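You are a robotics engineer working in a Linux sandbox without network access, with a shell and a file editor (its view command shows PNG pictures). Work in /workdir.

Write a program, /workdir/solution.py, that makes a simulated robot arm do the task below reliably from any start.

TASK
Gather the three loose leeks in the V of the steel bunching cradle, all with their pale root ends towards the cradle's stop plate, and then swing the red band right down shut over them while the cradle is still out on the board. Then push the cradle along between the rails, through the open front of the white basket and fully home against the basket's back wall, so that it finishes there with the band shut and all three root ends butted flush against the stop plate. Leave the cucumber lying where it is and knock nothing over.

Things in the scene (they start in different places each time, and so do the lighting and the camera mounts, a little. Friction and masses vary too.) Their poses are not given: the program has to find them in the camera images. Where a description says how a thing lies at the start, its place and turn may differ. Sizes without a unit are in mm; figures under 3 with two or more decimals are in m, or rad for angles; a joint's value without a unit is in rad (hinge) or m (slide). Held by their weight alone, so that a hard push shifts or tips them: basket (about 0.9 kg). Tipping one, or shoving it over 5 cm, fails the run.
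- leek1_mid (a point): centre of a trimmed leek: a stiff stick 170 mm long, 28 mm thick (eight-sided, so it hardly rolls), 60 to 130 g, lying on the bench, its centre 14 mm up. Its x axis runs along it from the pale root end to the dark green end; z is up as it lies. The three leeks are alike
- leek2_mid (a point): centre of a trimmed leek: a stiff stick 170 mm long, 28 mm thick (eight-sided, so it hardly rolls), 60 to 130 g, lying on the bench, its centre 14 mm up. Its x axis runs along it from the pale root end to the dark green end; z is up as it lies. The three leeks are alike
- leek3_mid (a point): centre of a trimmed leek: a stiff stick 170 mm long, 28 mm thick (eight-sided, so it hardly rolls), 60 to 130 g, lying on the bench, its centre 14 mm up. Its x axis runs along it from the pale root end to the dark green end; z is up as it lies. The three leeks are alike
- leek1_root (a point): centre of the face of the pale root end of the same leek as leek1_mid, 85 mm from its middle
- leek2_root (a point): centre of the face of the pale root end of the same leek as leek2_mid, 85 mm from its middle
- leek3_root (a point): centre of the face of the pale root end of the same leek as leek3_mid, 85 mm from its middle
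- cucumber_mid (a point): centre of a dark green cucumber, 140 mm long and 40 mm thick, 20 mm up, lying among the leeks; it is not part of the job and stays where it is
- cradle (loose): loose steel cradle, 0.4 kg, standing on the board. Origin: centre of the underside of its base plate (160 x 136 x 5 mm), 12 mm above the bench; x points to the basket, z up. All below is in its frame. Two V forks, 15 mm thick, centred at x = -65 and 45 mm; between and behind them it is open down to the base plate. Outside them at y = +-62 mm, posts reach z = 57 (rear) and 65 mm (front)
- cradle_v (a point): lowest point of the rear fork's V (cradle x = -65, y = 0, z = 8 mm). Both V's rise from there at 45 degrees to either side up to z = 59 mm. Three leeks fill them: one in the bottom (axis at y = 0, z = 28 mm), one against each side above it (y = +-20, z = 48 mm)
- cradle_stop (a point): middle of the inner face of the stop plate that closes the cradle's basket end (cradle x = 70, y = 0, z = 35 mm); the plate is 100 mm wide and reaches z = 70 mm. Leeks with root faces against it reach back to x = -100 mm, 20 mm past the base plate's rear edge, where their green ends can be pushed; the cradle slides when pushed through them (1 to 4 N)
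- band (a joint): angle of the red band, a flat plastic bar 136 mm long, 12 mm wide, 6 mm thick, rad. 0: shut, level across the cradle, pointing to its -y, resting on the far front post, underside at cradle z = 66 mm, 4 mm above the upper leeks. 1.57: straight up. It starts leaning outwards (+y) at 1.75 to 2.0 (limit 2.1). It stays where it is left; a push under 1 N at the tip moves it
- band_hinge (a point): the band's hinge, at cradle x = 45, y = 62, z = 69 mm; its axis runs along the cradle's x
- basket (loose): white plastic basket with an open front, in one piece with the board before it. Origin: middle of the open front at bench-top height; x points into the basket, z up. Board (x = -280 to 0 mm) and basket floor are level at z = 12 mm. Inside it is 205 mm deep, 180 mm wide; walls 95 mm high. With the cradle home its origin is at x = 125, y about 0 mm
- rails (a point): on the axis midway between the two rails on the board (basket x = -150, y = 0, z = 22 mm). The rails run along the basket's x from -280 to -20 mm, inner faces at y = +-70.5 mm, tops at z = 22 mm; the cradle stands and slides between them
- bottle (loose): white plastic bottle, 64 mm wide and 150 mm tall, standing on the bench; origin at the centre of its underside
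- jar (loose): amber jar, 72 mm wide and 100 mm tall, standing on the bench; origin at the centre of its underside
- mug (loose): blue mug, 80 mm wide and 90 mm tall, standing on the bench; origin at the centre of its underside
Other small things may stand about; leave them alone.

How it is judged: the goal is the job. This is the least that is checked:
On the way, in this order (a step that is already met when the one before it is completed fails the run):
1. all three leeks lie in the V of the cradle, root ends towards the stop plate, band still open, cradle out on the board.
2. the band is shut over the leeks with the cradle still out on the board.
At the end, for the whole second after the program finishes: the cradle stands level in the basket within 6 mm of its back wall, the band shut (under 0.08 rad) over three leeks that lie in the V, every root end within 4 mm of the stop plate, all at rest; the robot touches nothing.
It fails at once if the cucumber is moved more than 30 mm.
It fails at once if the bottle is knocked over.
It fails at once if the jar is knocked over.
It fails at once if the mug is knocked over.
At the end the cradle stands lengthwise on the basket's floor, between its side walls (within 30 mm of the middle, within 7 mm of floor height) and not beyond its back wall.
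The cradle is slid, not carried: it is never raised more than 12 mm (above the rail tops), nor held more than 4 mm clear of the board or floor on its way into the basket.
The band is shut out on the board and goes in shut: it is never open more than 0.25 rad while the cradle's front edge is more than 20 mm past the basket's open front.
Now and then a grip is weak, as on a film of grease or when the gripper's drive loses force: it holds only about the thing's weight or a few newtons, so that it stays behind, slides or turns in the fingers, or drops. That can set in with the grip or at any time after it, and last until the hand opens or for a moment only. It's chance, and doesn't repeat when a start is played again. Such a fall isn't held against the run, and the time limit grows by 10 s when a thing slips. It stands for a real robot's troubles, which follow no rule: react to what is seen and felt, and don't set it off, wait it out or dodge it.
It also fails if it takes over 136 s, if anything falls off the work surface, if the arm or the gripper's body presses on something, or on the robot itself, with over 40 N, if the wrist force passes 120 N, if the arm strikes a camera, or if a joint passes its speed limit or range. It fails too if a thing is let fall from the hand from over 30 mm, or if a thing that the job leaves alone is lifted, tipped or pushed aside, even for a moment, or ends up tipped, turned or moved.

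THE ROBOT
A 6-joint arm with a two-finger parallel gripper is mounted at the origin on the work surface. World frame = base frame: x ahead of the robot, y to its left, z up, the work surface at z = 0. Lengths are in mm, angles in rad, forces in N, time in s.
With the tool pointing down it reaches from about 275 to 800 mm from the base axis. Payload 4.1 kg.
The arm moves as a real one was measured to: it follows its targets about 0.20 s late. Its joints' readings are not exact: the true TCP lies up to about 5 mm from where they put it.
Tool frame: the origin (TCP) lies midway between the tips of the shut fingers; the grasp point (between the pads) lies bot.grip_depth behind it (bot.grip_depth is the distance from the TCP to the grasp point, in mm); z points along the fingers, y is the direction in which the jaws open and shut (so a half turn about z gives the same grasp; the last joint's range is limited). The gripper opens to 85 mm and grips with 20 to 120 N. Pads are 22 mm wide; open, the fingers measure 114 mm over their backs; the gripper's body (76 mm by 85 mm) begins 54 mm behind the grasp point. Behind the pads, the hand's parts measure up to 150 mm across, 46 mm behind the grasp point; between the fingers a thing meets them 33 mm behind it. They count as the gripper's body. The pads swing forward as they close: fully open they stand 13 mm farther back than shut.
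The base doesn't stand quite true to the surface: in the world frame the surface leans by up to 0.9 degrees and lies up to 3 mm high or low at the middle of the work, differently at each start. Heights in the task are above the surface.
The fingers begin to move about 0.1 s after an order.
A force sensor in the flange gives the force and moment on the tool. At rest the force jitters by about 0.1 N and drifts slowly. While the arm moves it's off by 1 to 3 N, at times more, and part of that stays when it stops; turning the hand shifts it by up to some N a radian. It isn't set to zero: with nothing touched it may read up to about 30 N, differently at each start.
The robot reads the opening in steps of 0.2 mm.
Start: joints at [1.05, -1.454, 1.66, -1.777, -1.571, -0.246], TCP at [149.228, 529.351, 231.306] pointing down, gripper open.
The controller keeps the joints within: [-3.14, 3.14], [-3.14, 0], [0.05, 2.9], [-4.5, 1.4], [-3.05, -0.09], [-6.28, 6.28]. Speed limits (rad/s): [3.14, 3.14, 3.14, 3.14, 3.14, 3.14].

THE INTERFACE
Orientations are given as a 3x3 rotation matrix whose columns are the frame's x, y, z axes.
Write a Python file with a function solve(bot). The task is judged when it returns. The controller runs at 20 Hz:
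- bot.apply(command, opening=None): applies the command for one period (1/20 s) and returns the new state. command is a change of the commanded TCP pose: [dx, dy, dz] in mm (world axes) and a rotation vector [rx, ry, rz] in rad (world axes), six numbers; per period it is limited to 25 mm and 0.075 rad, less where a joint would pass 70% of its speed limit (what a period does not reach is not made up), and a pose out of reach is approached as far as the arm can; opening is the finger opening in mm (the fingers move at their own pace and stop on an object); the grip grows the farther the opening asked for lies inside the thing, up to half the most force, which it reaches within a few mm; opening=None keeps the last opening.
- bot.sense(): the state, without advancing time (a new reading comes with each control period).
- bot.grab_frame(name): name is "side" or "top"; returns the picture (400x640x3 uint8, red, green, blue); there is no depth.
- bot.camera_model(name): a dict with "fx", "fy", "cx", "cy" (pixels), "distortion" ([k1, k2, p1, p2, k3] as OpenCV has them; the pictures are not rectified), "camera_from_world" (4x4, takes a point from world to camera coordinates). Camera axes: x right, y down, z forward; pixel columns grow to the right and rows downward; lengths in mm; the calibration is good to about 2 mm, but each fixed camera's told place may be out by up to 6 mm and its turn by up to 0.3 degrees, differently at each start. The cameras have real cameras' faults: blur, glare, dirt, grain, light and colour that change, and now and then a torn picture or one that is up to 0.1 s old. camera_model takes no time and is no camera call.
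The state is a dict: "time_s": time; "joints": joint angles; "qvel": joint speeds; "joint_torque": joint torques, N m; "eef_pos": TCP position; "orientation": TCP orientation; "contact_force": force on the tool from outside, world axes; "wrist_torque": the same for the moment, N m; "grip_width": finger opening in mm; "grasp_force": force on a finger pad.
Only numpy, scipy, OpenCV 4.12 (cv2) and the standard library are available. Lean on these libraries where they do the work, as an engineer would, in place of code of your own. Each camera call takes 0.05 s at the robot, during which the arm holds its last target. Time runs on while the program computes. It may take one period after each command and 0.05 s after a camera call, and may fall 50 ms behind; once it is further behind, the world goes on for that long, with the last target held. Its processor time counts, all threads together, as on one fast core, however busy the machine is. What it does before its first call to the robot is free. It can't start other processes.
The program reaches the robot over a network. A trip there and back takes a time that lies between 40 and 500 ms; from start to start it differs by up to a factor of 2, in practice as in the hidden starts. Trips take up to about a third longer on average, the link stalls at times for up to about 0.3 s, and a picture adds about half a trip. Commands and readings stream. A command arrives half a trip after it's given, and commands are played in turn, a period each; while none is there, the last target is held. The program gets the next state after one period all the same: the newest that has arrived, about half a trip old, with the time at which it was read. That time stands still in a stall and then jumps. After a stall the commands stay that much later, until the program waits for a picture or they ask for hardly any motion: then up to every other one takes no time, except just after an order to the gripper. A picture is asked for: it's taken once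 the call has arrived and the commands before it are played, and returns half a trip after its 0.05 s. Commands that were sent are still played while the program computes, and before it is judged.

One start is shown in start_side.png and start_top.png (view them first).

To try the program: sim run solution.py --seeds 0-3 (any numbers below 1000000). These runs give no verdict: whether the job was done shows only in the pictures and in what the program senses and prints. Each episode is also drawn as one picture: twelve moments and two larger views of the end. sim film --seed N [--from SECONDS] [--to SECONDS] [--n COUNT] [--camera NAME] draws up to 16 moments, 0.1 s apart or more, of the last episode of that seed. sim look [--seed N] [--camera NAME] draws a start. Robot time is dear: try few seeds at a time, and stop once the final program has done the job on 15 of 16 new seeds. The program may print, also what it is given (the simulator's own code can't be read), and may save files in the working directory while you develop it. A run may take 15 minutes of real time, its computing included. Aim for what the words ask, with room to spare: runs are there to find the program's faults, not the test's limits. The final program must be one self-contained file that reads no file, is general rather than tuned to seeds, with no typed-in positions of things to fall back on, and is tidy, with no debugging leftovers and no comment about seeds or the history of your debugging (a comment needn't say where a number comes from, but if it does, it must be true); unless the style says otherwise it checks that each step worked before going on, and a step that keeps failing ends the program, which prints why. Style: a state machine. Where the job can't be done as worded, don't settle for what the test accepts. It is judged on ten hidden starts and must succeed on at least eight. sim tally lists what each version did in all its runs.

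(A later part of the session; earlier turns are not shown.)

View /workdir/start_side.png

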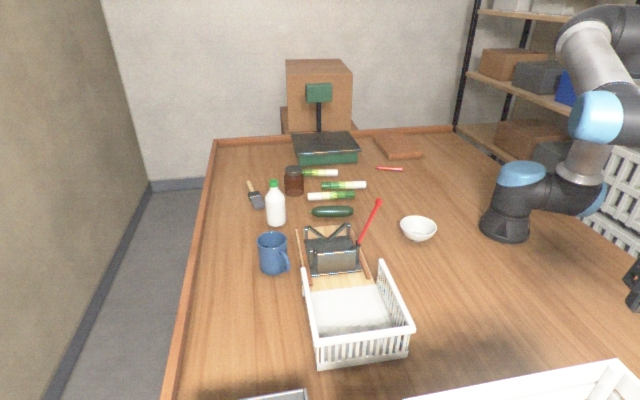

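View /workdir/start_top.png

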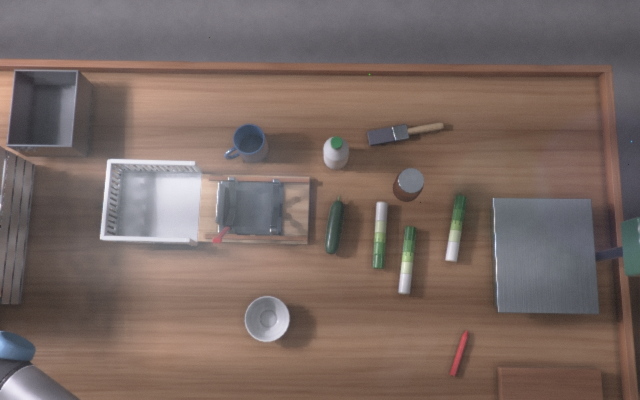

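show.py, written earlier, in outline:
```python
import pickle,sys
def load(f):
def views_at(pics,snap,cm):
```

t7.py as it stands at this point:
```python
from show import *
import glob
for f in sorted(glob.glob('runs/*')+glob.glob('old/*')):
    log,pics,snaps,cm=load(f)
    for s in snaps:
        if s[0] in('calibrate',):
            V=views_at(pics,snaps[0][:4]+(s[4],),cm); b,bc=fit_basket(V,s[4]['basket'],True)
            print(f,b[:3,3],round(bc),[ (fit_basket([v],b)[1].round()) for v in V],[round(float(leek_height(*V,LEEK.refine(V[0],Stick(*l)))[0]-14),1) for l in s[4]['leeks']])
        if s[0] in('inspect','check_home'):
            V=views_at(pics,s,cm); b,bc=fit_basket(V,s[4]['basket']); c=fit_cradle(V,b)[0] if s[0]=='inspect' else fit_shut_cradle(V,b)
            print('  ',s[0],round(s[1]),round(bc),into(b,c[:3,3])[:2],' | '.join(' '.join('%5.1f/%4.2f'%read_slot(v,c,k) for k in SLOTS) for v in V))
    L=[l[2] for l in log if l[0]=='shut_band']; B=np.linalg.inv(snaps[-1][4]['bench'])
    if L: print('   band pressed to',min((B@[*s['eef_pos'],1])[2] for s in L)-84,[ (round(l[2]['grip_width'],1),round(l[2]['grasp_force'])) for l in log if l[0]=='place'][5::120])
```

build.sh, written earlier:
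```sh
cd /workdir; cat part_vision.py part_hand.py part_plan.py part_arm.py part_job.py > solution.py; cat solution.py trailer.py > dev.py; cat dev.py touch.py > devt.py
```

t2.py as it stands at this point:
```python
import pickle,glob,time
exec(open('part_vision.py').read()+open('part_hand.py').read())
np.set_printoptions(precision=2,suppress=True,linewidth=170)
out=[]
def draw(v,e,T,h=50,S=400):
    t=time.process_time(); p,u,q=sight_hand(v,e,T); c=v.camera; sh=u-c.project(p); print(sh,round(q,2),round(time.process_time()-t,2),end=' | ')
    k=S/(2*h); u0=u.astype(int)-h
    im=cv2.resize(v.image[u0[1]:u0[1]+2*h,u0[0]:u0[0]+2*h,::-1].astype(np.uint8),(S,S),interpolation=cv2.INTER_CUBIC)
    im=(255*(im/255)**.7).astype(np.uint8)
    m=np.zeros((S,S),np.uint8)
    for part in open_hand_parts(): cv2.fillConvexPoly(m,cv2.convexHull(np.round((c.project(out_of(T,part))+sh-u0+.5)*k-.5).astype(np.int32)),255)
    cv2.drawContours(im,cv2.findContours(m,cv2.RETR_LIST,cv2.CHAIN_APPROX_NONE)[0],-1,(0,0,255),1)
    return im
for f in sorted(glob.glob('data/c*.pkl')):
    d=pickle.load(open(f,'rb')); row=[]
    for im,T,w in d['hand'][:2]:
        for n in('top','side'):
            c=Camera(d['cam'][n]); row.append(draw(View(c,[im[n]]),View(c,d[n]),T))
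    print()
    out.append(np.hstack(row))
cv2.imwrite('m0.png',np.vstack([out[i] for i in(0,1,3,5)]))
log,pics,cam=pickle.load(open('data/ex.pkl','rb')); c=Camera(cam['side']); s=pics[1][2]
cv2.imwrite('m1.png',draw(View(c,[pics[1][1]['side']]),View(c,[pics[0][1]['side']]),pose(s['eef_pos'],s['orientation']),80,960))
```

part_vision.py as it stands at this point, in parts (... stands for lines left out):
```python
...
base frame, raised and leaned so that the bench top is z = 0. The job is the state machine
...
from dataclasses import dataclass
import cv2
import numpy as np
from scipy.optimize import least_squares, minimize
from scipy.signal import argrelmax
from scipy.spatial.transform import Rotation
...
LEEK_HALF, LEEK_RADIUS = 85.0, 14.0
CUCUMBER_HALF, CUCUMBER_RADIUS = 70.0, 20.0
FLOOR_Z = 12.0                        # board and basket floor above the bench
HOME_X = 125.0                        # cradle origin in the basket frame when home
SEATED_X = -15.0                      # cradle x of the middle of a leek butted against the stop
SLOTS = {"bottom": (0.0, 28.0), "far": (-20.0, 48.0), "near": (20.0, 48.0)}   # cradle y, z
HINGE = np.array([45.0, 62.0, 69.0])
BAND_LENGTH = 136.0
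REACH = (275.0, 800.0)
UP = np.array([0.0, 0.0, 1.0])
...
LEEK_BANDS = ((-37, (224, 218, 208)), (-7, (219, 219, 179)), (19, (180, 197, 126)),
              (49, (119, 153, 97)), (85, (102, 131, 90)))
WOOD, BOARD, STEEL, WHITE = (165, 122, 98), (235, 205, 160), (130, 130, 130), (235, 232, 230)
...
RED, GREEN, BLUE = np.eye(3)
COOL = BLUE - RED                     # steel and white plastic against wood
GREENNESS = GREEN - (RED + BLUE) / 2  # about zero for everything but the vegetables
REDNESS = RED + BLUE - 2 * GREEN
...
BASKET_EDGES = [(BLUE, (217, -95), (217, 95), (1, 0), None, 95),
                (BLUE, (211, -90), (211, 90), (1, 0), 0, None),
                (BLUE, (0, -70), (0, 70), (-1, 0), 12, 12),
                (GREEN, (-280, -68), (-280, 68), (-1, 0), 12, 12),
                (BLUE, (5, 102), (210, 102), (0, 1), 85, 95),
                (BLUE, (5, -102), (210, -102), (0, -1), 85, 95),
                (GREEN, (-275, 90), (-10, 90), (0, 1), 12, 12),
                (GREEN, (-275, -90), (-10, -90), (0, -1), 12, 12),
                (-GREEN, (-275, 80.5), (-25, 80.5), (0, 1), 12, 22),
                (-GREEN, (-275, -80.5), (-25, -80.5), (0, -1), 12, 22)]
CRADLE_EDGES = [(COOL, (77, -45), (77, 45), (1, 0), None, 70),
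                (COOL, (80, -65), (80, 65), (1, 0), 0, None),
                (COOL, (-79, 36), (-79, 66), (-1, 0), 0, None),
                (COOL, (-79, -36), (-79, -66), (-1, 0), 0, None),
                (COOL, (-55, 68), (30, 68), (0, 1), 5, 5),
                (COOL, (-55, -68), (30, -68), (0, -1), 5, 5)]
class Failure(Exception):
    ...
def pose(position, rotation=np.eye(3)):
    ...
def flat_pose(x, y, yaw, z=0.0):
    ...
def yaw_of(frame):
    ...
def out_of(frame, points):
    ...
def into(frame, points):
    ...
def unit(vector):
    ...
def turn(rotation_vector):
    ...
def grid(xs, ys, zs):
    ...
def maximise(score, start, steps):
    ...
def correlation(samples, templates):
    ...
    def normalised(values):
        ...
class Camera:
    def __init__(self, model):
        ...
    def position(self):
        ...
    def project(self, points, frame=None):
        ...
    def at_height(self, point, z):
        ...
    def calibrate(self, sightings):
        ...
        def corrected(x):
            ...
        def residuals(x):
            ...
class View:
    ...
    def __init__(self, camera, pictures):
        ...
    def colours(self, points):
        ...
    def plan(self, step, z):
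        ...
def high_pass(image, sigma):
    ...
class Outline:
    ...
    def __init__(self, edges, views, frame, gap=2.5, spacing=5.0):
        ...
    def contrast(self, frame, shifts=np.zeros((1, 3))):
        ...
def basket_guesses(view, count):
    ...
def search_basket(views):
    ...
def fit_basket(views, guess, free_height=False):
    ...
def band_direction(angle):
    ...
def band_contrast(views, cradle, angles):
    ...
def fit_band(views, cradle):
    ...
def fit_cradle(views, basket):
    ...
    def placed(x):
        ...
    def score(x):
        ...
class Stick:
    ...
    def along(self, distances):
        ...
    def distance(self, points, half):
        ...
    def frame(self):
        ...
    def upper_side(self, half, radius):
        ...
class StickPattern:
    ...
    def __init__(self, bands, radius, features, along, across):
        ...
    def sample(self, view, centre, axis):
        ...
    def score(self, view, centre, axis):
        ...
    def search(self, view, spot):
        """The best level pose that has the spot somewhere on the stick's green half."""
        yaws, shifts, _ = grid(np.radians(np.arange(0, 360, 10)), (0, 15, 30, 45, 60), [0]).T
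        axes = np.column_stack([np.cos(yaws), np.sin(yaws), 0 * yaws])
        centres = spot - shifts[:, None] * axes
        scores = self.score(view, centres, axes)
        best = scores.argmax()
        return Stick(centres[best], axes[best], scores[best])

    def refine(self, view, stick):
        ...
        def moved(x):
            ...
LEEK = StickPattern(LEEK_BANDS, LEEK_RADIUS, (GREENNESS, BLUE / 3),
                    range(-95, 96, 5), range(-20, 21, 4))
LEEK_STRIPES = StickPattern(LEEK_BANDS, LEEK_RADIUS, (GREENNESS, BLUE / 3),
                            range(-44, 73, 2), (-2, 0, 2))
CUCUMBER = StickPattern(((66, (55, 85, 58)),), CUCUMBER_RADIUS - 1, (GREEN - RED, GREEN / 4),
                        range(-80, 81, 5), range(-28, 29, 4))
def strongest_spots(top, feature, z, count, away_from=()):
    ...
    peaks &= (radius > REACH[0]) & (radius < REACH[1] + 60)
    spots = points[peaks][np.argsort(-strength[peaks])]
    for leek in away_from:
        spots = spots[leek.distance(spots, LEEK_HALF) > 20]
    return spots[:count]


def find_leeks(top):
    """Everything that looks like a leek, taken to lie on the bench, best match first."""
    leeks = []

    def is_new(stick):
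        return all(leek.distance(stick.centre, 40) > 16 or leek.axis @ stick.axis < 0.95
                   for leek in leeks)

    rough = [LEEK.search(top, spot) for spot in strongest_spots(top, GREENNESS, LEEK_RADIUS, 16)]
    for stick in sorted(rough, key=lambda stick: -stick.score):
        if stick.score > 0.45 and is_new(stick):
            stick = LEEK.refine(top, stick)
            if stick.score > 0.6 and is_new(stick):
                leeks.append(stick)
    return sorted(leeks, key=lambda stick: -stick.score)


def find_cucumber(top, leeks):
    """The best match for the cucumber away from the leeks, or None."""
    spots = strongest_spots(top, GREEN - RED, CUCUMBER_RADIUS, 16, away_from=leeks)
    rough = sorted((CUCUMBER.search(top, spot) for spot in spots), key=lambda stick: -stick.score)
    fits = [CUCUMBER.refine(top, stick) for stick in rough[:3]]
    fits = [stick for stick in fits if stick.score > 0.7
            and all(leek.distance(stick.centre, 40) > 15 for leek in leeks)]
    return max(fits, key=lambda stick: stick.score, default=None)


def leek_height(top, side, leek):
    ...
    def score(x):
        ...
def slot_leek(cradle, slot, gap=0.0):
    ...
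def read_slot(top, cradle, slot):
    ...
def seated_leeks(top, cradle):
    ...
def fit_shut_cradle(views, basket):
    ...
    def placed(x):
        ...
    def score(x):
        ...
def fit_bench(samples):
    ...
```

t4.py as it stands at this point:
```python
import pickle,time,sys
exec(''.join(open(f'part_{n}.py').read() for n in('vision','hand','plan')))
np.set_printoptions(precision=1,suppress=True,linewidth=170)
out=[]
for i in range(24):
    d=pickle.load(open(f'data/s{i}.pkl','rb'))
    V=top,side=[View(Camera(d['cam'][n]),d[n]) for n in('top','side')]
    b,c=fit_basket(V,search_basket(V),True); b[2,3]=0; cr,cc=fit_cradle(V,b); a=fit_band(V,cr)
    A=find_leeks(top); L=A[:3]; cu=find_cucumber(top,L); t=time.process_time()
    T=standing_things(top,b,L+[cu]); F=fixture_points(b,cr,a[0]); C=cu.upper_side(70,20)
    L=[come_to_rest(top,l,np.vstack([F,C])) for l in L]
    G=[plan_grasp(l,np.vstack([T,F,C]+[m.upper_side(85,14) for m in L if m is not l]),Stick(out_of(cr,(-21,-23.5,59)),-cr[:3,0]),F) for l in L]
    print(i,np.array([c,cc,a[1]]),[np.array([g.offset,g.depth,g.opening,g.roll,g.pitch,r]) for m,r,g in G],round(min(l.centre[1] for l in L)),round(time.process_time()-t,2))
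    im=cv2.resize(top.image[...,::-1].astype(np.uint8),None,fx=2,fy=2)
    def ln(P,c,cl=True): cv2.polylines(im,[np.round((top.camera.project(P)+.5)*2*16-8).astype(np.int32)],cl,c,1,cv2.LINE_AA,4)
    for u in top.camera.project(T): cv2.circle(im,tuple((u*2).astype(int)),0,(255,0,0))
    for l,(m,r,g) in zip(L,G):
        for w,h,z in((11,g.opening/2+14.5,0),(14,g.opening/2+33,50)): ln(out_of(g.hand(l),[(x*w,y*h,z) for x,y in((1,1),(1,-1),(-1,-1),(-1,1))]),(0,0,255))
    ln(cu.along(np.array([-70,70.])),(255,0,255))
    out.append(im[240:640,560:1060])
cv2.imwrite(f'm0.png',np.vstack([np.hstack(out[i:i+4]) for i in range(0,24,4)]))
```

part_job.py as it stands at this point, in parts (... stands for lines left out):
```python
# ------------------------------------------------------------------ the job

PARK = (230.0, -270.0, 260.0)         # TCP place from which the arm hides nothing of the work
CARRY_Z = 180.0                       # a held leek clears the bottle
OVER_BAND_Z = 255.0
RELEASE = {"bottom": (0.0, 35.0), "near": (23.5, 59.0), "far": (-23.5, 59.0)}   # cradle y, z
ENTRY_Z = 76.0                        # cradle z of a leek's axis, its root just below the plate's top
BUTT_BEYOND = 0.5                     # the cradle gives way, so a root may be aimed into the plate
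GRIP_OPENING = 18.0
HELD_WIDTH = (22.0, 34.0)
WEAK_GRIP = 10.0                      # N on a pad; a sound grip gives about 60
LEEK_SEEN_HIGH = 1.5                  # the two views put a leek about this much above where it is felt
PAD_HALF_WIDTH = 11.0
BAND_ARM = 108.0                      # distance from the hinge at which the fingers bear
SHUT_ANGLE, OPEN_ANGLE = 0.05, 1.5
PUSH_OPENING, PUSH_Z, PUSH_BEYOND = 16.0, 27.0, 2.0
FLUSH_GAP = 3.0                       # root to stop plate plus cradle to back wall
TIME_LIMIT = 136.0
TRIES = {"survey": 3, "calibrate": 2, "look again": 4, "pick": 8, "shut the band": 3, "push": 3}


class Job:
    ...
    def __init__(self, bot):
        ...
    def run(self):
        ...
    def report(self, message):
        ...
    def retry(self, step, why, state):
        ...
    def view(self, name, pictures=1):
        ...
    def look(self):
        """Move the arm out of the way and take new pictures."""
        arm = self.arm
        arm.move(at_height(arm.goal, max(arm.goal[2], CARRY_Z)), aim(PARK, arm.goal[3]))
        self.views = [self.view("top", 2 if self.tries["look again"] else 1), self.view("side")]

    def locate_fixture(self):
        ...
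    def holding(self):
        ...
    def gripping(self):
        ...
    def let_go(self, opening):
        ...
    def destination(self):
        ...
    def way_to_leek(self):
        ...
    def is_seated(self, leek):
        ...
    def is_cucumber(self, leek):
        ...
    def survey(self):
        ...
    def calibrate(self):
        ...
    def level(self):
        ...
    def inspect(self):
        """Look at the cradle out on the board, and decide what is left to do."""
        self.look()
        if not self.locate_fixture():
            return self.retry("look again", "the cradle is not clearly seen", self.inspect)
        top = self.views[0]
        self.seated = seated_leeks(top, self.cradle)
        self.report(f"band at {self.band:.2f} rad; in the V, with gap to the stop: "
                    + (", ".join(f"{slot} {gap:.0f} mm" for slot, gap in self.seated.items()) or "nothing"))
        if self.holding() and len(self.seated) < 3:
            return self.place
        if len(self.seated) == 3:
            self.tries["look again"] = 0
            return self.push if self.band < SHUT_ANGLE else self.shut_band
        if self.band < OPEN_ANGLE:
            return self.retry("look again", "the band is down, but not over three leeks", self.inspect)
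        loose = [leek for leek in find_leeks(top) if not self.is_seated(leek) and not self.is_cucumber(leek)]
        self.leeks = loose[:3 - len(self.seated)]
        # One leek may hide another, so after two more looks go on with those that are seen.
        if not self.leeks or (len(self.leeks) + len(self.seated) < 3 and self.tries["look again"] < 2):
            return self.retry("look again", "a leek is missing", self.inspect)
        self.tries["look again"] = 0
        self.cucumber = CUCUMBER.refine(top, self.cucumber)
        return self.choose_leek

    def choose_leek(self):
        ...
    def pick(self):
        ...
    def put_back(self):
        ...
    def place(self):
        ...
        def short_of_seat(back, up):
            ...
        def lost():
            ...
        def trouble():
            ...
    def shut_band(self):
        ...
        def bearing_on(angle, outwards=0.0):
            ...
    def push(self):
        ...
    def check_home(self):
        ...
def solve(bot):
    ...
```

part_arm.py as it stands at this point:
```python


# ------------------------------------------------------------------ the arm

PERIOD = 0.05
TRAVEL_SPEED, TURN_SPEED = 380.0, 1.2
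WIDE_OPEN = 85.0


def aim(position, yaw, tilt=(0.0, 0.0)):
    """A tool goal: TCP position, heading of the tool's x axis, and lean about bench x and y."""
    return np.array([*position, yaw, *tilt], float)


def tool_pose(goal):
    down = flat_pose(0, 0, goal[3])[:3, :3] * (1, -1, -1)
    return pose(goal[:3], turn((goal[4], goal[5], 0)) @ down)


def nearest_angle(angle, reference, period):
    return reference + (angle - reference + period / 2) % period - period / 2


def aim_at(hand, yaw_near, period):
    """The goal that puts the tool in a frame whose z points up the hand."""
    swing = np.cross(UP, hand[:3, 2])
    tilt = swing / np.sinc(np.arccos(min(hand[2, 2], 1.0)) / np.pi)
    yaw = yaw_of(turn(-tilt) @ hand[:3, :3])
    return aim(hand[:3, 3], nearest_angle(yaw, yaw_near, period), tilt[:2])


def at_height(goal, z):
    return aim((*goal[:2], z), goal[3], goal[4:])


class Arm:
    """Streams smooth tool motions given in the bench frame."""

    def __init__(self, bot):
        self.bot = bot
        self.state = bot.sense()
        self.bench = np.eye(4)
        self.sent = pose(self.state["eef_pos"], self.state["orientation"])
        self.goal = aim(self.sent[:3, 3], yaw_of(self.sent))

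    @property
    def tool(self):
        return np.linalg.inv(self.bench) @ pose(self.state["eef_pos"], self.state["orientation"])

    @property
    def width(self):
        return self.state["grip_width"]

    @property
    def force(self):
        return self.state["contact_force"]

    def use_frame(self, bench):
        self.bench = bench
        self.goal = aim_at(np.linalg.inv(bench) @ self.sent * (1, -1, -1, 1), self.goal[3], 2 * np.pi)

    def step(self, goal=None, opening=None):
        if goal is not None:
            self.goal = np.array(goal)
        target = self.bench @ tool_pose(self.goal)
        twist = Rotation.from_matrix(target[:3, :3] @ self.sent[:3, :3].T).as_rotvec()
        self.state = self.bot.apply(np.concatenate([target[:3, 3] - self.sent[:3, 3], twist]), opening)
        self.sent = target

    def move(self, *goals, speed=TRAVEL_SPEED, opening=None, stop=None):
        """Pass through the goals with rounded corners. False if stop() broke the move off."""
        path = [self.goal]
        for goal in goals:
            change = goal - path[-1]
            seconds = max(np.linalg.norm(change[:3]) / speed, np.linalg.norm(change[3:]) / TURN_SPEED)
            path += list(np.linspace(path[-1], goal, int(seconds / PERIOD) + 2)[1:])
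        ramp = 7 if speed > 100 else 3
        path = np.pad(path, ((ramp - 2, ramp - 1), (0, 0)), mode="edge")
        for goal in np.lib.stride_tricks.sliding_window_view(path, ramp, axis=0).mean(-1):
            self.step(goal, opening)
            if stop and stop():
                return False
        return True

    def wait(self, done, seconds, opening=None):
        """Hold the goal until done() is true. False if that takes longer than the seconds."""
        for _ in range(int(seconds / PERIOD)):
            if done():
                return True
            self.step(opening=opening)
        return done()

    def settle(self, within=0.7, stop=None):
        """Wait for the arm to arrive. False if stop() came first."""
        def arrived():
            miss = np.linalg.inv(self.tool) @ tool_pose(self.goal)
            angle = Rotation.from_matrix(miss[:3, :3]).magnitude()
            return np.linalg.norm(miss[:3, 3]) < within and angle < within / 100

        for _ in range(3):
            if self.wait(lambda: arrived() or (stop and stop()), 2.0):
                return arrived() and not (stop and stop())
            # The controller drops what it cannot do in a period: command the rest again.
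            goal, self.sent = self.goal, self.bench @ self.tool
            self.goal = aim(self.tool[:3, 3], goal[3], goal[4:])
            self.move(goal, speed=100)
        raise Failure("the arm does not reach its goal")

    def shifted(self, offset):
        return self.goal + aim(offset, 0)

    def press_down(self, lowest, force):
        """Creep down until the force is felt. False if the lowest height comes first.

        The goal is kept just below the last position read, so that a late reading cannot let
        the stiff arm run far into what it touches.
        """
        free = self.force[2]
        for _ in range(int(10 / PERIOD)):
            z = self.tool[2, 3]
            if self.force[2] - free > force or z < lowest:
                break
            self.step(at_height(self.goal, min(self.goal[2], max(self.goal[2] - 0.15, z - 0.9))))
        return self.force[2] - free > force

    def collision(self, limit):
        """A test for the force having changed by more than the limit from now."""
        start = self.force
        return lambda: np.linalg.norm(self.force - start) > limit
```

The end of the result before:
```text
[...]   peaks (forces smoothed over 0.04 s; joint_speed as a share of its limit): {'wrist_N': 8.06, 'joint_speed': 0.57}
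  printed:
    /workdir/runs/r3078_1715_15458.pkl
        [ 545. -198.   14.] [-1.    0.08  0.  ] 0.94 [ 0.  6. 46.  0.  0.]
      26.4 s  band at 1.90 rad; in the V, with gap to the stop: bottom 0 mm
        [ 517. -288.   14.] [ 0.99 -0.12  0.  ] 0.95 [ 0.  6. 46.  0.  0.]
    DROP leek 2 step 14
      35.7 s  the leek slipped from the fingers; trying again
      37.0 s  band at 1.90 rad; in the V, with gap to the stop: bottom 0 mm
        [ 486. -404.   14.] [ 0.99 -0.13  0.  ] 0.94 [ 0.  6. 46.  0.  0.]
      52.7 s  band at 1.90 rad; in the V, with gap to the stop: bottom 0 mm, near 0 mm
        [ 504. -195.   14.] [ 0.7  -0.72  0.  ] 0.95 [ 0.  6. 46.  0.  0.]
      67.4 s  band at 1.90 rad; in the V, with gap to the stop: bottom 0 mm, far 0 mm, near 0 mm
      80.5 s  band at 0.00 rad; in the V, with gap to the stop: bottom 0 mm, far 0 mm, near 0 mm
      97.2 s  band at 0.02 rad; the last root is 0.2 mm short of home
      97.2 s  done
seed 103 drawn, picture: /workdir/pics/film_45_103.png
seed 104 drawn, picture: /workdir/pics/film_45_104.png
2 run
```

```bash
cd /workdir; cat > t10.py <<'E'
from show import *
import glob
out=[]
for f in sys.argv[1:]:
    log,pics,snaps,cm=load(f)
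    for i,s in enumerate(snaps):
        if s[0]=='inspect' and ((snaps[i+1][0] if i+1<len(snaps) else 'inspect')=='inspect' or len(s[4]['seated'])<=len(snaps[i-1][4]['seated'])<3):
            top,side=views_at(pics,s,cm); L=find_leeks(top); print(f,round(s[1]),s[4]['seated'],[(l.centre.round(),round(l.score,2)) for l in L],s[4]['cuc'][0].round(),snaps[2][4]['cuc'][0].round())
            im=cv2.resize(top.image[130:330,170:500,::-1].astype(np.uint8),None,fx=2.5,fy=2.5,interpolation=cv2.INTER_CUBIC)
            for l in L: cv2.polylines(im,[((top.camera.project(l.along(np.array([-85,50.])))-[170,130]+.5)*2.5).astype(np.int32)],False,(0,0,255))
            out.append(im)
out=out[:8]
if len(out)%2: out.append(out[0]*0)
cv2.imwrite('m0.png',np.vstack([np.hstack(out[i:i+2]) for i in range(0,len(out),2)]))
E
python3 t10.py runs/* | sed 's/array//g;s/np.float64//g'; python3 t7.py | grep -A12 'runs/r2734' | cut -d'|' -f1
```

View /workdir/m0.png

```text
runs/r2734_1656_15437.pkl 20 {} [(([ 518., -473.,   14.]), (0.94)), (([ 571., -111.,   14.]), (0.89)), (([ 681., -479.,   14.]), (0.72))] [ 611. -441.   20.] [ 611. -441.   20.]
runs/r2734_1656_15437.pkl 22 {} [(([ 518., -473.,   14.]), (0.94)), (([ 572., -111.,   14.]), (0.88)), (([ 681., -478.,   14.]), (0.72))] [ 611. -441.   20.] [ 611. -441.   20.]
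runs/r2734_1656_15437.pkl 24 {} [(([ 518., -473.,   14.]), (0.94)), (([ 571., -111.,   14.]), (0.88)), (([ 681., -478.,   14.]), (0.72))] [ 611. -441.   20.] [ 611. -441.   20.]
runs/r3078_1715_15458.pkl 37 {'bottom': (0.0)} [(([ 504., -195.,   14.]), (0.94)), (([ 486., -404.,   14.]), (0.94)), (([521.,  33.,  14.]), (0.89)), (([ 578., -491.,   14.]), (0.69)), (([ 420., -471.,   14.]), (0.62))] [ 495. -497.   20.] [ 495. -497.   20.]
runs/r2734_1656_15437.pkl [554.61 177.54  -1.87] 36 [np.float64(49.0), np.float64(24.0)] [-0.9, -0.2, 0.1]
   inspect 20 35 [-115.41   -1.13]  24.5/0.43  19.0/0.34  23.5/0.22 
   inspect 22 34 [-115.14   -1.14]  25.5/0.43  16.5/0.36  24.0/0.20 
   inspect 24 35 [-115.61   -1.24]  26.0/0.43  18.5/0.31  23.5/0.20 
   inspect 39 36 [-113.53   -1.27]   3.5/0.99  21.0/0.36   9.0/0.69 
   inspect 55 36 [-108.48   -1.24]   3.0/0.99  24.5/0.38   2.5/0.99 
   inspect 70 34 [-105.61   -1.5 ]   3.5/0.96   2.5/0.97   2.5/0.97 
   inspect 82 35 [-105.25   -1.4 ]   3.5/0.95   3.0/0.98   3.0/0.97 
   check_home 98 37 [124.79  -1.27]   0.0/0.87   2.0/0.97   0.5/0.98 
   band pressed to 2.8958377188905473 [(26.5, 62), (27.0, 58), (26.5, 62), (26.5, 61)]
runs/r3078_1715_15458.pkl [535.58 180.98   2.9 ] 31 [np.float64(38.0), np.float64(26.0)] [1.5, 2.8, 3.3]
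   inspect 26 28 [-135.55    0.42]   0.0/0.99  36.0/0.66  24.0/0.65 
   inspect 37 28 [-135.8     0.75]   0.0/0.99  39.5/0.63  26.0/0.65
```

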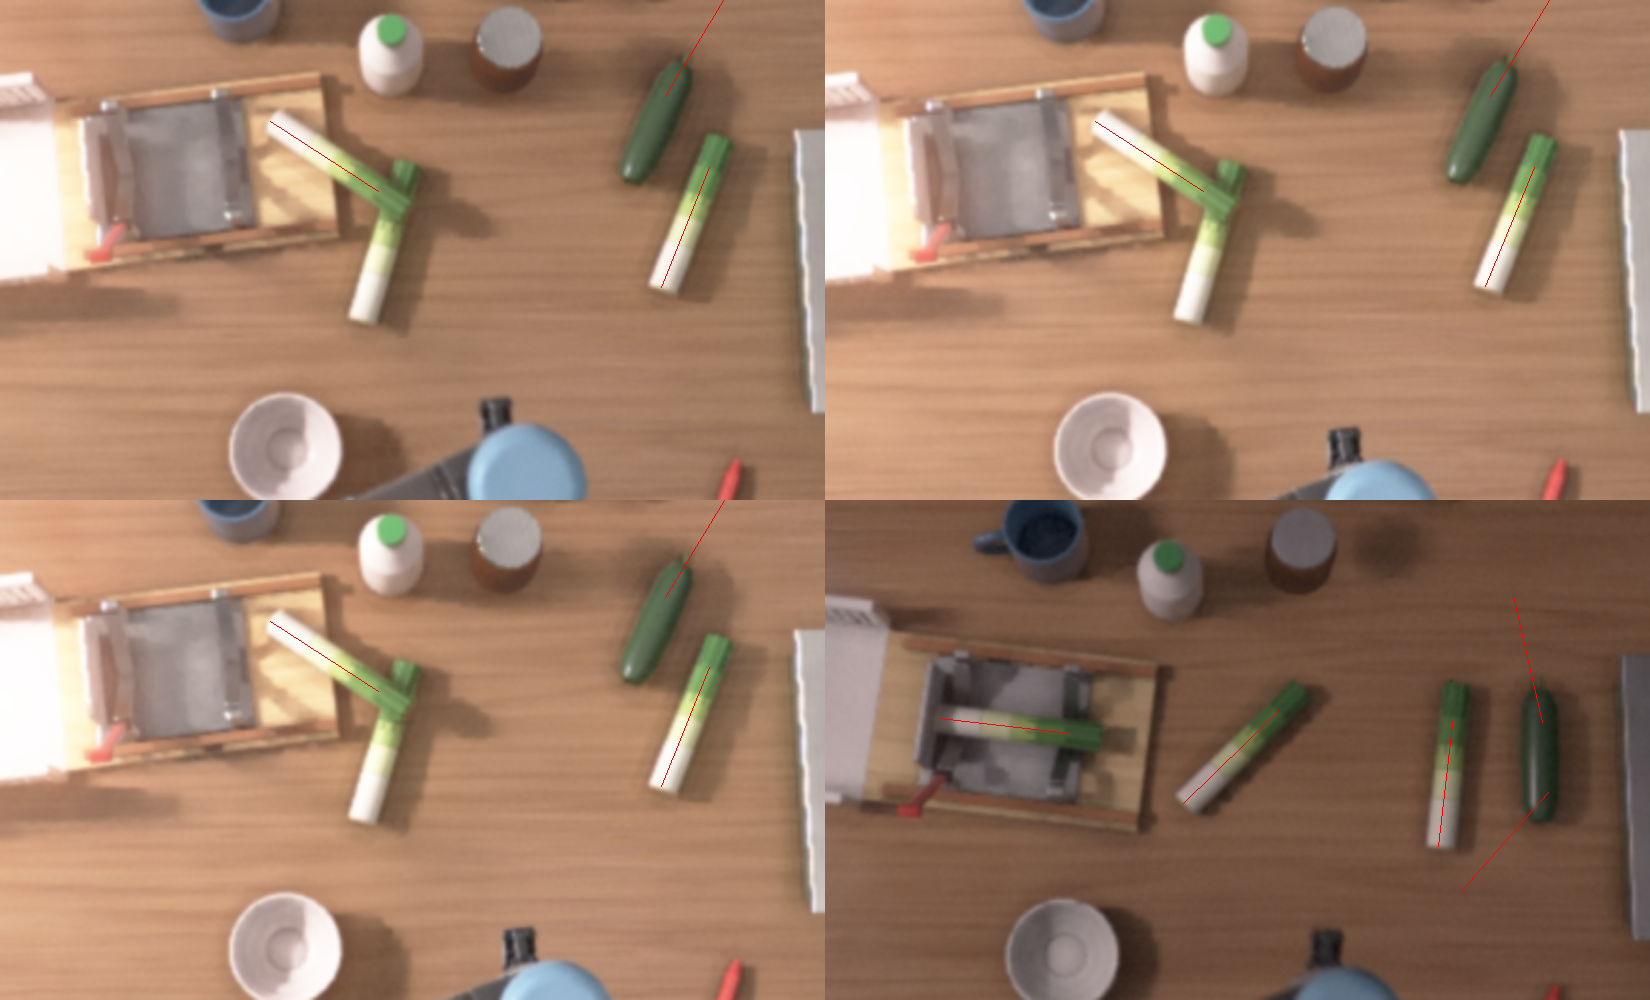

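```bash
cd /workdir; python3 - <<'E'
s=open('part_vision.py').read()
s=s.replace('''"""The best level pose that has the spot somewhere on the stick's green half."""''','''"""The best level poses, in two directions, with the spot on the stick's green half."""''')
s=s.replace('''        return Stick(centres[best], axes[best], scores[best])
''','''        crossing = np.argmax(scores - (axes @ axes[best] > 0.9))
        return [Stick(centres[i], axes[i], scores[i]) for i in (best, crossing)]
''')
s=s.replace('''    rough = [LEEK.search(top, spot) for spot in strongest_spots(top, GREENNESS, LEEK_RADIUS, 16)]
''','''    spots = strongest_spots(top, GREENNESS, LEEK_RADIUS, 16)
    rough = [stick for spot in spots for stick in LEEK.search(top, spot)]
''')
s=s.replace('''    rough = sorted((CUCUMBER.search(top, spot) for spot in spots), key''','''    rough = sorted((CUCUMBER.search(top, spot)[0] for spot in spots), key''')
open('part_vision.py','w').write(s)
E
sh build.sh; cat > t11.py <<'E'
from show import *
import glob,time
T=[]
def ev(top):
    t=time.process_time(); L=find_leeks(top); T.append(time.process_time()-t); r=[]
    for l in L:
        c=top.colours(l.along(np.linspace((-75,-30,-2,25,55),(-45,-12,14,45,78),8).T)).mean(1); g=c@GREENNESS
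        r.append([l.score,LEEK_STRIPES.score(top,l.centre,l.axis),*(g/g.max())[:3],c[1,1]/c[4,1]])
    return r
R=[]
for i in range(24):
    d=pickle.load(open(f'data/s{i}.pkl','rb')); r=ev(View(Camera(d['cam']['top']),d['top'][1:])); R+=[[k<3,*x] for k,x in enumerate(r)]
R=np.array(R); t=R[:,0]>0
print('true min',R[t].min(0),'max',R[t].max(0)); F=R[~t]; print(F[np.argsort(-F[:,2])][:25],len(F),max(T))
for f in glob.glob('runs/r2734*'):
    log,pics,snaps,cm=load(f)
    for s in [s for s in snaps if s[0]=='inspect'][2:6]: print(np.array(ev(views_at(pics,s,cm)[0])))
E
python3 t11.py
```

```text
true min [ 1.    0.85  0.93 -0.16  0.06  0.57  1.2 ] max [1.   0.96 0.99 0.07 0.56 1.   2.54]
[[ 0.    0.68  0.95 -0.18 -0.19  0.13  1.53]
 [ 0.    0.66  0.93 -0.21 -0.17 -0.07  1.44]
 [ 0.    0.67  0.93 -1.25 -1.13 -0.34  1.92]
 [ 0.    0.65  0.92 -0.81 -0.75 -0.51  1.68]
 [ 0.    0.6   0.91 -0.38 -0.31  1.    2.61]
 [ 0.    0.67  0.91 -0.37 -0.41  0.08  1.37]
 [ 0.    0.65  0.91 -0.77 -0.77 -0.47  1.48]
 [ 0.    0.65  0.91 -0.82 -0.75 -0.53  1.54]
 [ 0.    0.6   0.9  -0.41 -0.41 -0.22  1.76]
 [ 0.    0.6   0.9  -0.24 -0.38  0.06  1.5 ]
 [ 0.    0.8   0.9  -0.15  0.65  0.88  1.32]
 [ 0.    0.66  0.9  -0.22 -0.25 -0.06  1.61]
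 [ 0.    0.6   0.9  -0.3  -0.31  0.01  1.85]
 [ 0.    0.65  0.89 -0.8  -0.81 -0.33  1.41]
 [ 0.    0.73  0.89 -0.85 -0.89  0.53  1.63]
 [ 0.    0.64  0.89 -0.34 -0.35  0.12  1.72]
 [ 0.    0.66  0.89 -0.25 -0.2   0.54  1.62]
 [ 0.    0.6   0.89 -0.83 -0.8  -0.56  1.95]
 [ 0.    0.7   0.89 -0.5  -0.47 -0.16  1.52]
 [ 0.    0.71  0.88 -0.18 -0.34  0.42  1.15]
 [ 0.    0.65  0.88 -0.28 -0.14 -0.24  1.53]
 [ 0.    0.61  0.88 -0.37 -0.43 -0.34  2.16]
 [ 0.    0.72  0.87 -0.42 -0.44  0.68  1.37]
 [ 0.    0.83  0.87 -0.32 -0.31  0.89  1.07]
 [ 0.    0.65  0.87 -0.51 -0.49 -0.42  2.06]] 126 0.3021521800000002
[[ 0.94  0.99  0.02  0.29  0.88  1.81]
 [ 0.88  0.98  0.01  0.2   0.79  1.62]
 [ 0.72  0.73 -0.12 -0.09  0.7   0.52]
 [ 0.72  0.84 -0.38 -0.33  0.63  1.11]
 [ 0.7   0.73 -0.11  0.94  1.    1.21]
 [ 0.66  0.76 -0.14 -0.09 -0.01  0.6 ]]
[[ 0.94  0.99  0.02  0.4   0.98  1.91]
 [ 0.91  0.98  0.01  0.33  0.88  1.82]
 [ 0.91  0.98 -0.09  0.34  0.96  1.78]
 [ 0.74  0.8   0.04 -0.08  0.77  0.76]
 [ 0.72  0.72 -0.11 -0.09  0.7   0.51]
 [ 0.72  0.84 -0.33 -0.31  0.73  1.12]
 [ 0.71  0.77 -0.15 -0.16  0.77  0.65]
 [ 0.7   0.73 -0.12  0.91  1.    1.2 ]]
[[ 0.91  0.98  0.01  0.32  0.88  1.83]
 [ 0.81  0.96  0.02  0.34  1.    1.97]
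 [ 0.72  0.84 -0.33 -0.29  0.77  1.11]
 [ 0.71  0.83 -0.3  -0.25  0.77  1.17]
 [ 0.71  0.78 -0.14 -0.14  0.77  0.66]
 [ 0.67  0.78  0.11 -0.04  0.68  0.73]]
[[ 0.88  0.97  0.01  0.12  0.67  1.53]
 [ 0.87  0.97  0.01  0.11  0.67  1.48]
 [ 0.74  0.84  0.1   0.1   0.81  0.91]
 [ 0.72  0.85 -0.37 -0.33  0.63  1.11]
 [ 0.71  0.83 -0.35 -0.29  0.76  1.14]
 [ 0.7   0.73 -0.03 -0.05  0.87  0.62]]
```

```bash
cd /workdir; python3 - <<'E'
s=open('part_vision.py').read()
a=s.index('def find_leeks'); b=s.index('def find_cucumber')
s=s[:a]+'''def has_leek_stripes(top, stick):
    """Whether the stick is striped like a leek, unlike the cucumber or the bottle and its cap."""
    middle, end = (top.colours(stick.along(np.linspace((0, 25), (14, 75), 8).T)) @ GREENNESS).mean(1)
    return middle > 0.45 * end > 0 and LEEK_STRIPES.score(top, stick.centre, stick.axis) > 0.9


def find_leeks(top, known=()):
    """The leeks in view, best match first; known ones are kept even when partly hidden."""
    leeks = [LEEK.refine(top, leek) for leek in known]
    leeks = [leek for leek, was in zip(leeks, known)
             if leek.score > 0.7 and np.linalg.norm(leek.centre - was.centre) < 5]

    def is_new(stick):
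        return all(leek.distance(stick.centre, 40) > 16 or leek.axis @ stick.axis < 0.95
                   for leek in leeks)

    spots = strongest_spots(top, GREENNESS, LEEK_RADIUS, 16)
    rough = [stick for spot in spots for stick in LEEK.search(top, spot)]
    for stick in sorted(rough, key=lambda stick: -stick.score):
        if stick.score > 0.45 and is_new(stick):
            stick = LEEK.refine(top, stick)
            if stick.score > 0.62 and is_new(stick) and has_leek_stripes(top, stick):
                leeks.append(stick)
    return sorted(leeks, key=lambda stick: -stick.score)


'''+s[b:]
open('part_vision.py','w').write(s)
s=open('part_job.py').read()
s=s.replace('''        loose = [leek for leek in find_leeks(top) if not self.is_seated(leek) and not self.is_cucumber(leek)]
''','''        loose = [leek for leek in find_leeks(top, self.leeks)
                 if not self.is_seated(leek) and not self.is_cucumber(leek)]
''')
s=s.replace('''aim(PARK, arm.goal[3]))
''','''aim(PARK, arm.goal[3]))
        arm.wait(lambda: False, 0.2)
''')
s=s.replace('BUTT_BEYOND = 0.5 ','BUTT_BEYOND = 1.0 ').replace('16.0, 27.0, 2.0','16.0, 27.0, 3.0')
s=s.replace('arm.wait(lambda: False, 0.2)','arm.pause(0.2)')
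open('part_job.py','w').write(s)
s=open('part_arm.py').read()
s=s.replace('''    def wait(self''','''    def pause(self, seconds):
        for _ in range(round(seconds / PERIOD)):
            self.step()

    def wait(self''')
open('part_arm.py','w').write(s)
E
sh build.sh; python3 t11.py; (cat dev.py; echo "LO,HI=28,70"; cat drop.py) > devd.py; mv runs/* old/; sim run devd.py --seeds 105-110
```

```text
true min [ 1.    0.85  0.93 -0.16  0.06  0.57  1.2 ] max [1.   0.96 0.99 0.07 0.56 1.   2.54]
[[ 0.    0.8   0.9  -0.15  0.65  0.88  1.32]] 1 0.31380026999999977
[[0.94 0.99 0.02 0.29 0.88 1.81]
 [0.88 0.98 0.01 0.2  0.79 1.62]]
[[ 0.94  0.99  0.02  0.4   0.98  1.91]
 [ 0.91  0.98  0.01  0.33  0.88  1.82]
 [ 0.91  0.98 -0.09  0.34  0.96  1.78]]
[[0.91 0.98 0.01 0.32 0.88 1.83]
 [0.81 0.96 0.02 0.34 1.   1.97]]
[[0.88 0.97 0.01 0.12 0.67 1.53]
 [0.87 0.97 0.01 0.11 0.67 1.48]]
seed 105: ran (128.48 s, 3.69 s of it while the program computed)
  peaks (forces smoothed over 0.04 s; joint_speed as a share of its limit): {'wrist_N': 8.53, 'joint_speed': 0.55}
  printed:
    /workdir/runs/r2800_1472_15431.pkl
        [ 447. -342.   14.] [-1.    0.07  0.  ] 0.95 [ 0.  6. 46.  0.  0.]
      16.5 s  the grip gave way as the leek was lifted; trying again
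      19.9 s  band at 1.90 rad; in the V, with gap to the stop: nothing
        [ 447. -340.   14.] [-1.    0.05  0.  ] 0.95 [ 0.  6. 46.  0.  0.]
      26.1 s  the grip gave way as the leek was lifted; trying again
      29.4 s  band at 1.90 rad; in the V, with gap to the stop: nothing
        [ 446. -338.   14.] [-1.    0.03  0.  ] 0.93 [ 0.  6. 46.  0.  0.]
    DROP leek 1 step 65
      41.4 s  the leek slipped on its way down; trying again
      43.1 s  band at 1.90 rad; in the V, with gap to the stop: nothing
        [501.  -3.  39.] [ 0.05 -1.    0.08] 0.94 [-10.   6.  46.   0.   0.]
      54.4 s  band at 1.90 rad; in the V, with gap to the stop: nothing
      63.6 s  band at 1.90 rad; in the V, with gap to the stop: bottom 1 mm
        [ 459. -242.   14.] [ 0.95 -0.31  0.  ] 0.95 [ 0.  6. 46.  0.  0.]
      78.7 s  band at 1.89 rad; in the V, with gap to the stop: bottom 2 mm, near 0 mm
        [ 489. -489.   14.] [ 1.   -0.04  0.  ] 0.96 [ 0.  6. 46.  0.  0.]
      94.6 s  band at 1.90 rad; in the V, with gap to the stop: bottom 1 mm, far 0 mm, near 0 mm
     109.2 s  band at -0.01 rad; in the V, with gap to the stop: bottom 1 mm, far 0 mm, near 0 mm
     125.9 s  band at 0.01 rad; the last root is -0.5 mm short of home
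     125.9 s  done
seed 106: ran (87.91 s, 1.81 s of it while the program computed)
  peaks (forces smoothed over 0.04 s; joint_speed as a share of its limit): {'wrist_N': 12.73, 'joint_speed': 0.63}
  printed:
    /workdir/runs/r2562_1899_15624.pkl
        [ 476. -256.   14.] [ 0.87 -0.5   0.  ] 0.93 [ 0.  6. 46.  0.  0.]
      26.4 s  band at 1.83 rad; in the V, with gap to the stop: bottom -1 mm
        [ 529. -358.   14.] [ 0.99 -0.14  0.  ] 0.94 [ 0.  6. 46.  0.  0.]
    DROP leek 2 step 36
      37.2 s  the leek slipped on its way down; trying again
      38.7 s  band at 1.83 rad; in the V, with gap to the stop: bottom -1 mm, near 24 mm
        [ 493. -445.   14.] [-1.   0.1  0. ] 0.95 [ 0.  6. 46.  0.  0.]
      54.9 s  band at 1.83 rad; in the V, with gap to the stop: bottom -1 mm, far -0 mm, near 23 mm
      66.6 s  band at 0.04 rad; in the V, with gap to the stop: bottom -1 mm, far -0 mm, near 23 mm
      85.3 s  band at 0.06 rad; the last root is 0.6 mm short of home
      85.3 s  done
seed 107: ran (87.45 s, 1.98 s of it while the program computed)
  peaks (forces smoothed over 0.04 s; joint_speed as a share of its limit): {'wrist_N': 8.42, 'joint_speed': 0.57}
  printed:
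    /workdir/runs/r2743_1637_15702.pkl
        [ 473. -337.   14.] [ 0.99 -0.17  0.  ] 0.96 [ 0.  6. 46.  0.  0.]
      25.7 s  band at 1.80 rad; in the V, with gap to the stop: bottom 0 mm
        [ 493. -263.   14.] [-0.99  0.11  0.  ] 0.95 [ 0.  6. 46.  0.  0.]
      41.3 s  band at 1.80 rad; in the V, with gap to the stop: bottom -0 mm, near 0 mm
        [ 485. -507.   14.] [ 0.98 -0.22  0.  ] 0.97 [-20.   6.  46.   0.   0.]
    DROP leek 3 step 54
      53.3 s  the leek slipped on its way down; trying again
      55.0 s  band at 1.80 rad; in the V, with gap to the stop: bottom -0 mm, far 24 mm, near 1 mm
      68.3 s  band at -0.01 rad; in the V, with gap to the stop: bottom -0 mm, far 24 mm, near 2 mm
      85.0 s  band at 0.00 rad; the last root is 0.9 mm short of home
      85.0 s  done
seed 108: ran (116.59 s, 4.91 s of it while the program computed)
  peaks (forces smoothed over 0.04 s; joint_speed as a share of its limit): {'wrist_N': 57.97, 'joint_speed': 0.59}
  printed:
    /workdir/runs/r2713_1670_15378.pkl
        [ 498. -274.   14.] [ 0.97 -0.26  0.  ] 0.94 [ 0.  6. 46.  0.  0.]
      25.8 s  band at 1.88 rad; in the V, with gap to the stop: bottom 0 mm
        [ 571. -418.   14.] [ 0.96 -0.28  0.  ] 0.95 [ 0.  6. 46.  0.  0.]
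      41.3 s  band at 1.88 rad; in the V, with gap to the stop: bottom 0 mm, near 0 mm
        [ 540. -199.   14.] [-1.    0.09  0.  ] 0.93 [ 0.  6. 46.  0.  0.]
    DROP leek 3 step 67
      53.9 s  the leek slipped on its way down; trying again
      55.5 s  band at 1.87 rad; in the V, with gap to the stop: bottom 0 mm, near 1 mm
        [516. -48.  62.] [-0.07 -1.    0.  ] 0.86 [ 0.   2.  46.  -0.2  0. ]
      62.7 s  the hand met something on its way to a leek; trying again
      64.3 s  band at 1.87 rad; in the V, with gap to the stop: bottom 0 mm, near 1 mm
        [516. -48.  62.] [-0.07 -1.    0.  ] 0.86 [ 0.   2.  46.  -0.2  0. ]
      71.5 s  the hand met something on its way to a leek; trying again
      73.1 s  band at 1.87 rad; in the V, with gap to the stop: bottom 1 mm, near 1 mm
        [516. -48.  62.] [-0.07 -1.    0.  ] 0.86 [ 0.   2.  46.  -0.2  0. ]
      80.2 s  the hand met something on its way to a leek; trying again
      81.8 s  band at 1.87 rad; in the V, with gap to the stop: bottom 0 mm, near 1 mm
        [516. -48.  62.] [-0.07 -1.    0.  ] 0.85 [ 0.   2.  46.  -0.2  0. ]
      88.9 s  the hand met something on its way to a leek; trying again
      90.5 s  band at 1.87 rad; in the V, with gap to the stop: bottom 1 mm, near 1 mm
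        [515. -48.  62.] [-0.08 -1.    0.  ] 0.85 [ 0.   2.  46.  -0.2  0. ]
      97.5 s  the hand met something on its way to a leek; trying again
      99.1 s  band at 1.87 rad; in the V, with gap to the stop: bottom 0 mm, near 2 mm
        [515. -48.  62.] [-0.08 -1.    0.  ] 0.85 [ 0.   2.  46.  -0.2  0. ]
     106.2 s  the hand met something on its way to a leek; trying again
     107.8 s  band at 1.87 rad; in the V, with gap to the stop: bottom 0 mm, near 1 mm
        [515. -48.  62.] [-0.08 -1.    0.  ] 0.86 [ 0.   2.  46.  -0.2  0. ]
    stopped: the hand met something on its way to a leek (8 tries)
seed 109: stopped at 146.01 s: out of time (146.01 s, 5.3 s of it while the program computed)
  peaks (forces smoothed over 0.04 s; joint_speed as a share of its limit): {'wrist_N': 33.69, 'joint_speed': 0.62}
  printed:
    /workdir/runs/r2693_1215_15526.pkl
        [ 512. -349.   14.] [ 0.96 -0.26  0.  ] 0.93 [ 0.  6. 46.  0.  0.]
      29.6 s  band at 1.90 rad; in the V, with gap to the stop: bottom 1 mm
        [ 530. -435.   14.] [ 0.96 -0.27  0.  ] 0.93 [ 0.  6. 46.  0.  0.]
    DROP leek 2 step 29
      40.5 s  the leek slipped from the fingers; trying again
      42.3 s  band at 1.89 rad; in the V, with gap to the stop: bottom 0 mm
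      42.3 s  a leek is missing; trying again
      44.6 s  band at 1.90 rad; in the V, with gap to the stop: bottom 1 mm
      44.6 s  a leek is missing; trying again
      47.6 s  band at 1.90 rad; in the V, with gap to the stop: bottom 1 mm
        [ 440. -247.   14.] [-0.98 -0.22  0.  ] 0.95 [ 0.  6. 46.  0.  0.]
      63.5 s  the leek met something on its way down; trying again
      68.4 s  band at 1.89 rad; in the V, with gap to the stop: bottom 2 mm
      68.4 s  a leek is missing; trying again
      70.6 s  band at 1.89 rad; in the V, with gap to the stop: bottom 2 mm
      70.6 s  a leek is missing; trying again
      73.5 s  band at 1.89 rad; in the V, with gap to the stop: bottom 2 mm
        [ 438. -248.   14.] [-0.98 -0.22  0.  ] 0.94 [ 0.  6. 46.  0.  0.]
      88.5 s  the leek met something on its way down; trying again
      93.5 s  band at 1.90 rad; in the V, with gap to the stop: bottom 2 mm
      93.5 s  a leek is missing; trying again
      95.8 s  band at 1.90 rad; in the V, with gap to the stop: bottom 2 mm
      95.8 s  a leek is missing; trying again
      98.7 s  band at 1.89 rad; in the V, with gap to the stop: bottom 1 mm
        [ 440. -247.   14.] [-0.98 -0.21  0.  ] 0.94 [ 0.  6. 46.  0.  0.]
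     114.1 s  the leek met something on its way down; trying again
     119.1 s  band at 1.89 rad; in the V, with gap to the stop: bottom 2 mm
     119.1 s  a leek is missing; trying again
     121.5 s  band at 1.89 rad; in the V, with gap to the stop: bottom 1 mm
        [566.  41.  75.] [ 0.44 -0.89 -0.1 ] 0.77 [-20.   6.  46.   0.   0.]
     131.6 s  the fingers have no firm hold of the leek; trying again
     133.3 s  band at 1.89 rad; in the V, with gap to the stop: bottom 1 mm
        [565.  42.  75.] [ 0.45 -0.89 -0.1 ] 0.75 [-20.   6.  46.   0.   0.]
     142.9 s  the fingers have no firm hold of the leek; trying again
seed 110: ran (115.12 s, 2.52 s of it while the program computed)
  peaks (forces smoothed over 0.04 s; joint_speed as a share of its limit): {'wrist_N': 8.5, 'joint_speed': 0.57}
  printed:
    /workdir/runs/r2563_1506_15469.pkl
        [ 472. -247.   14.] [ 0.9  -0.43  0.  ] 0.96 [ 0.  6. 46.  0.  0.]
    DROP leek 1 step 56
      24.1 s  the leek slipped on its way down; trying again
      25.8 s  band at 1.81 rad; in the V, with gap to the stop: nothing
        [513. -23.  41.] [-0.04 -0.99  0.12] 0.94 [-10.   6.  46.   0.   0.]
      37.7 s  band at 1.81 rad; in the V, with gap to the stop: nothing
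      47.6 s  band at 1.81 rad; in the V, with gap to the stop: bottom 2 mm
        [ 541. -337.   14.] [-0.98  0.18  0.  ] 0.95 [ 0.  6. 46.  0.  0.]
      64.8 s  band at 1.81 rad; in the V, with gap to the stop: bottom 2 mm, near -0 mm
        [ 531. -417.   14.] [ 0.99 -0.15  0.  ] 0.95 [ 0.  6. 46.  0.  0.]
      81.8 s  band at 1.81 rad; in the V, with gap to the stop: bottom 2 mm, far 0 mm, near 0 mm
      94.8 s  band at 0.02 rad; in the V, with gap to the stop: bottom 2 mm, far 1 mm, near 0 mm
     112.2 s  band at 0.03 rad; the last root is 0.4 mm short of home
     112.2 s  done
seed 105 drawn, picture: /workdir/pics/film_51_105.png
seed 106 drawn, picture: /workdir/pics/film_51_106.png
seed 107 drawn, picture: /workdir/pics/film_51_107.png
seed 108 drawn, picture: /workdir/pics/film_51_108.png
seed 109 drawn, picture: /workdir/pics/film_51_109.png
seed 110 drawn, picture: /workdir/pics/film_51_110.png
6 run
```

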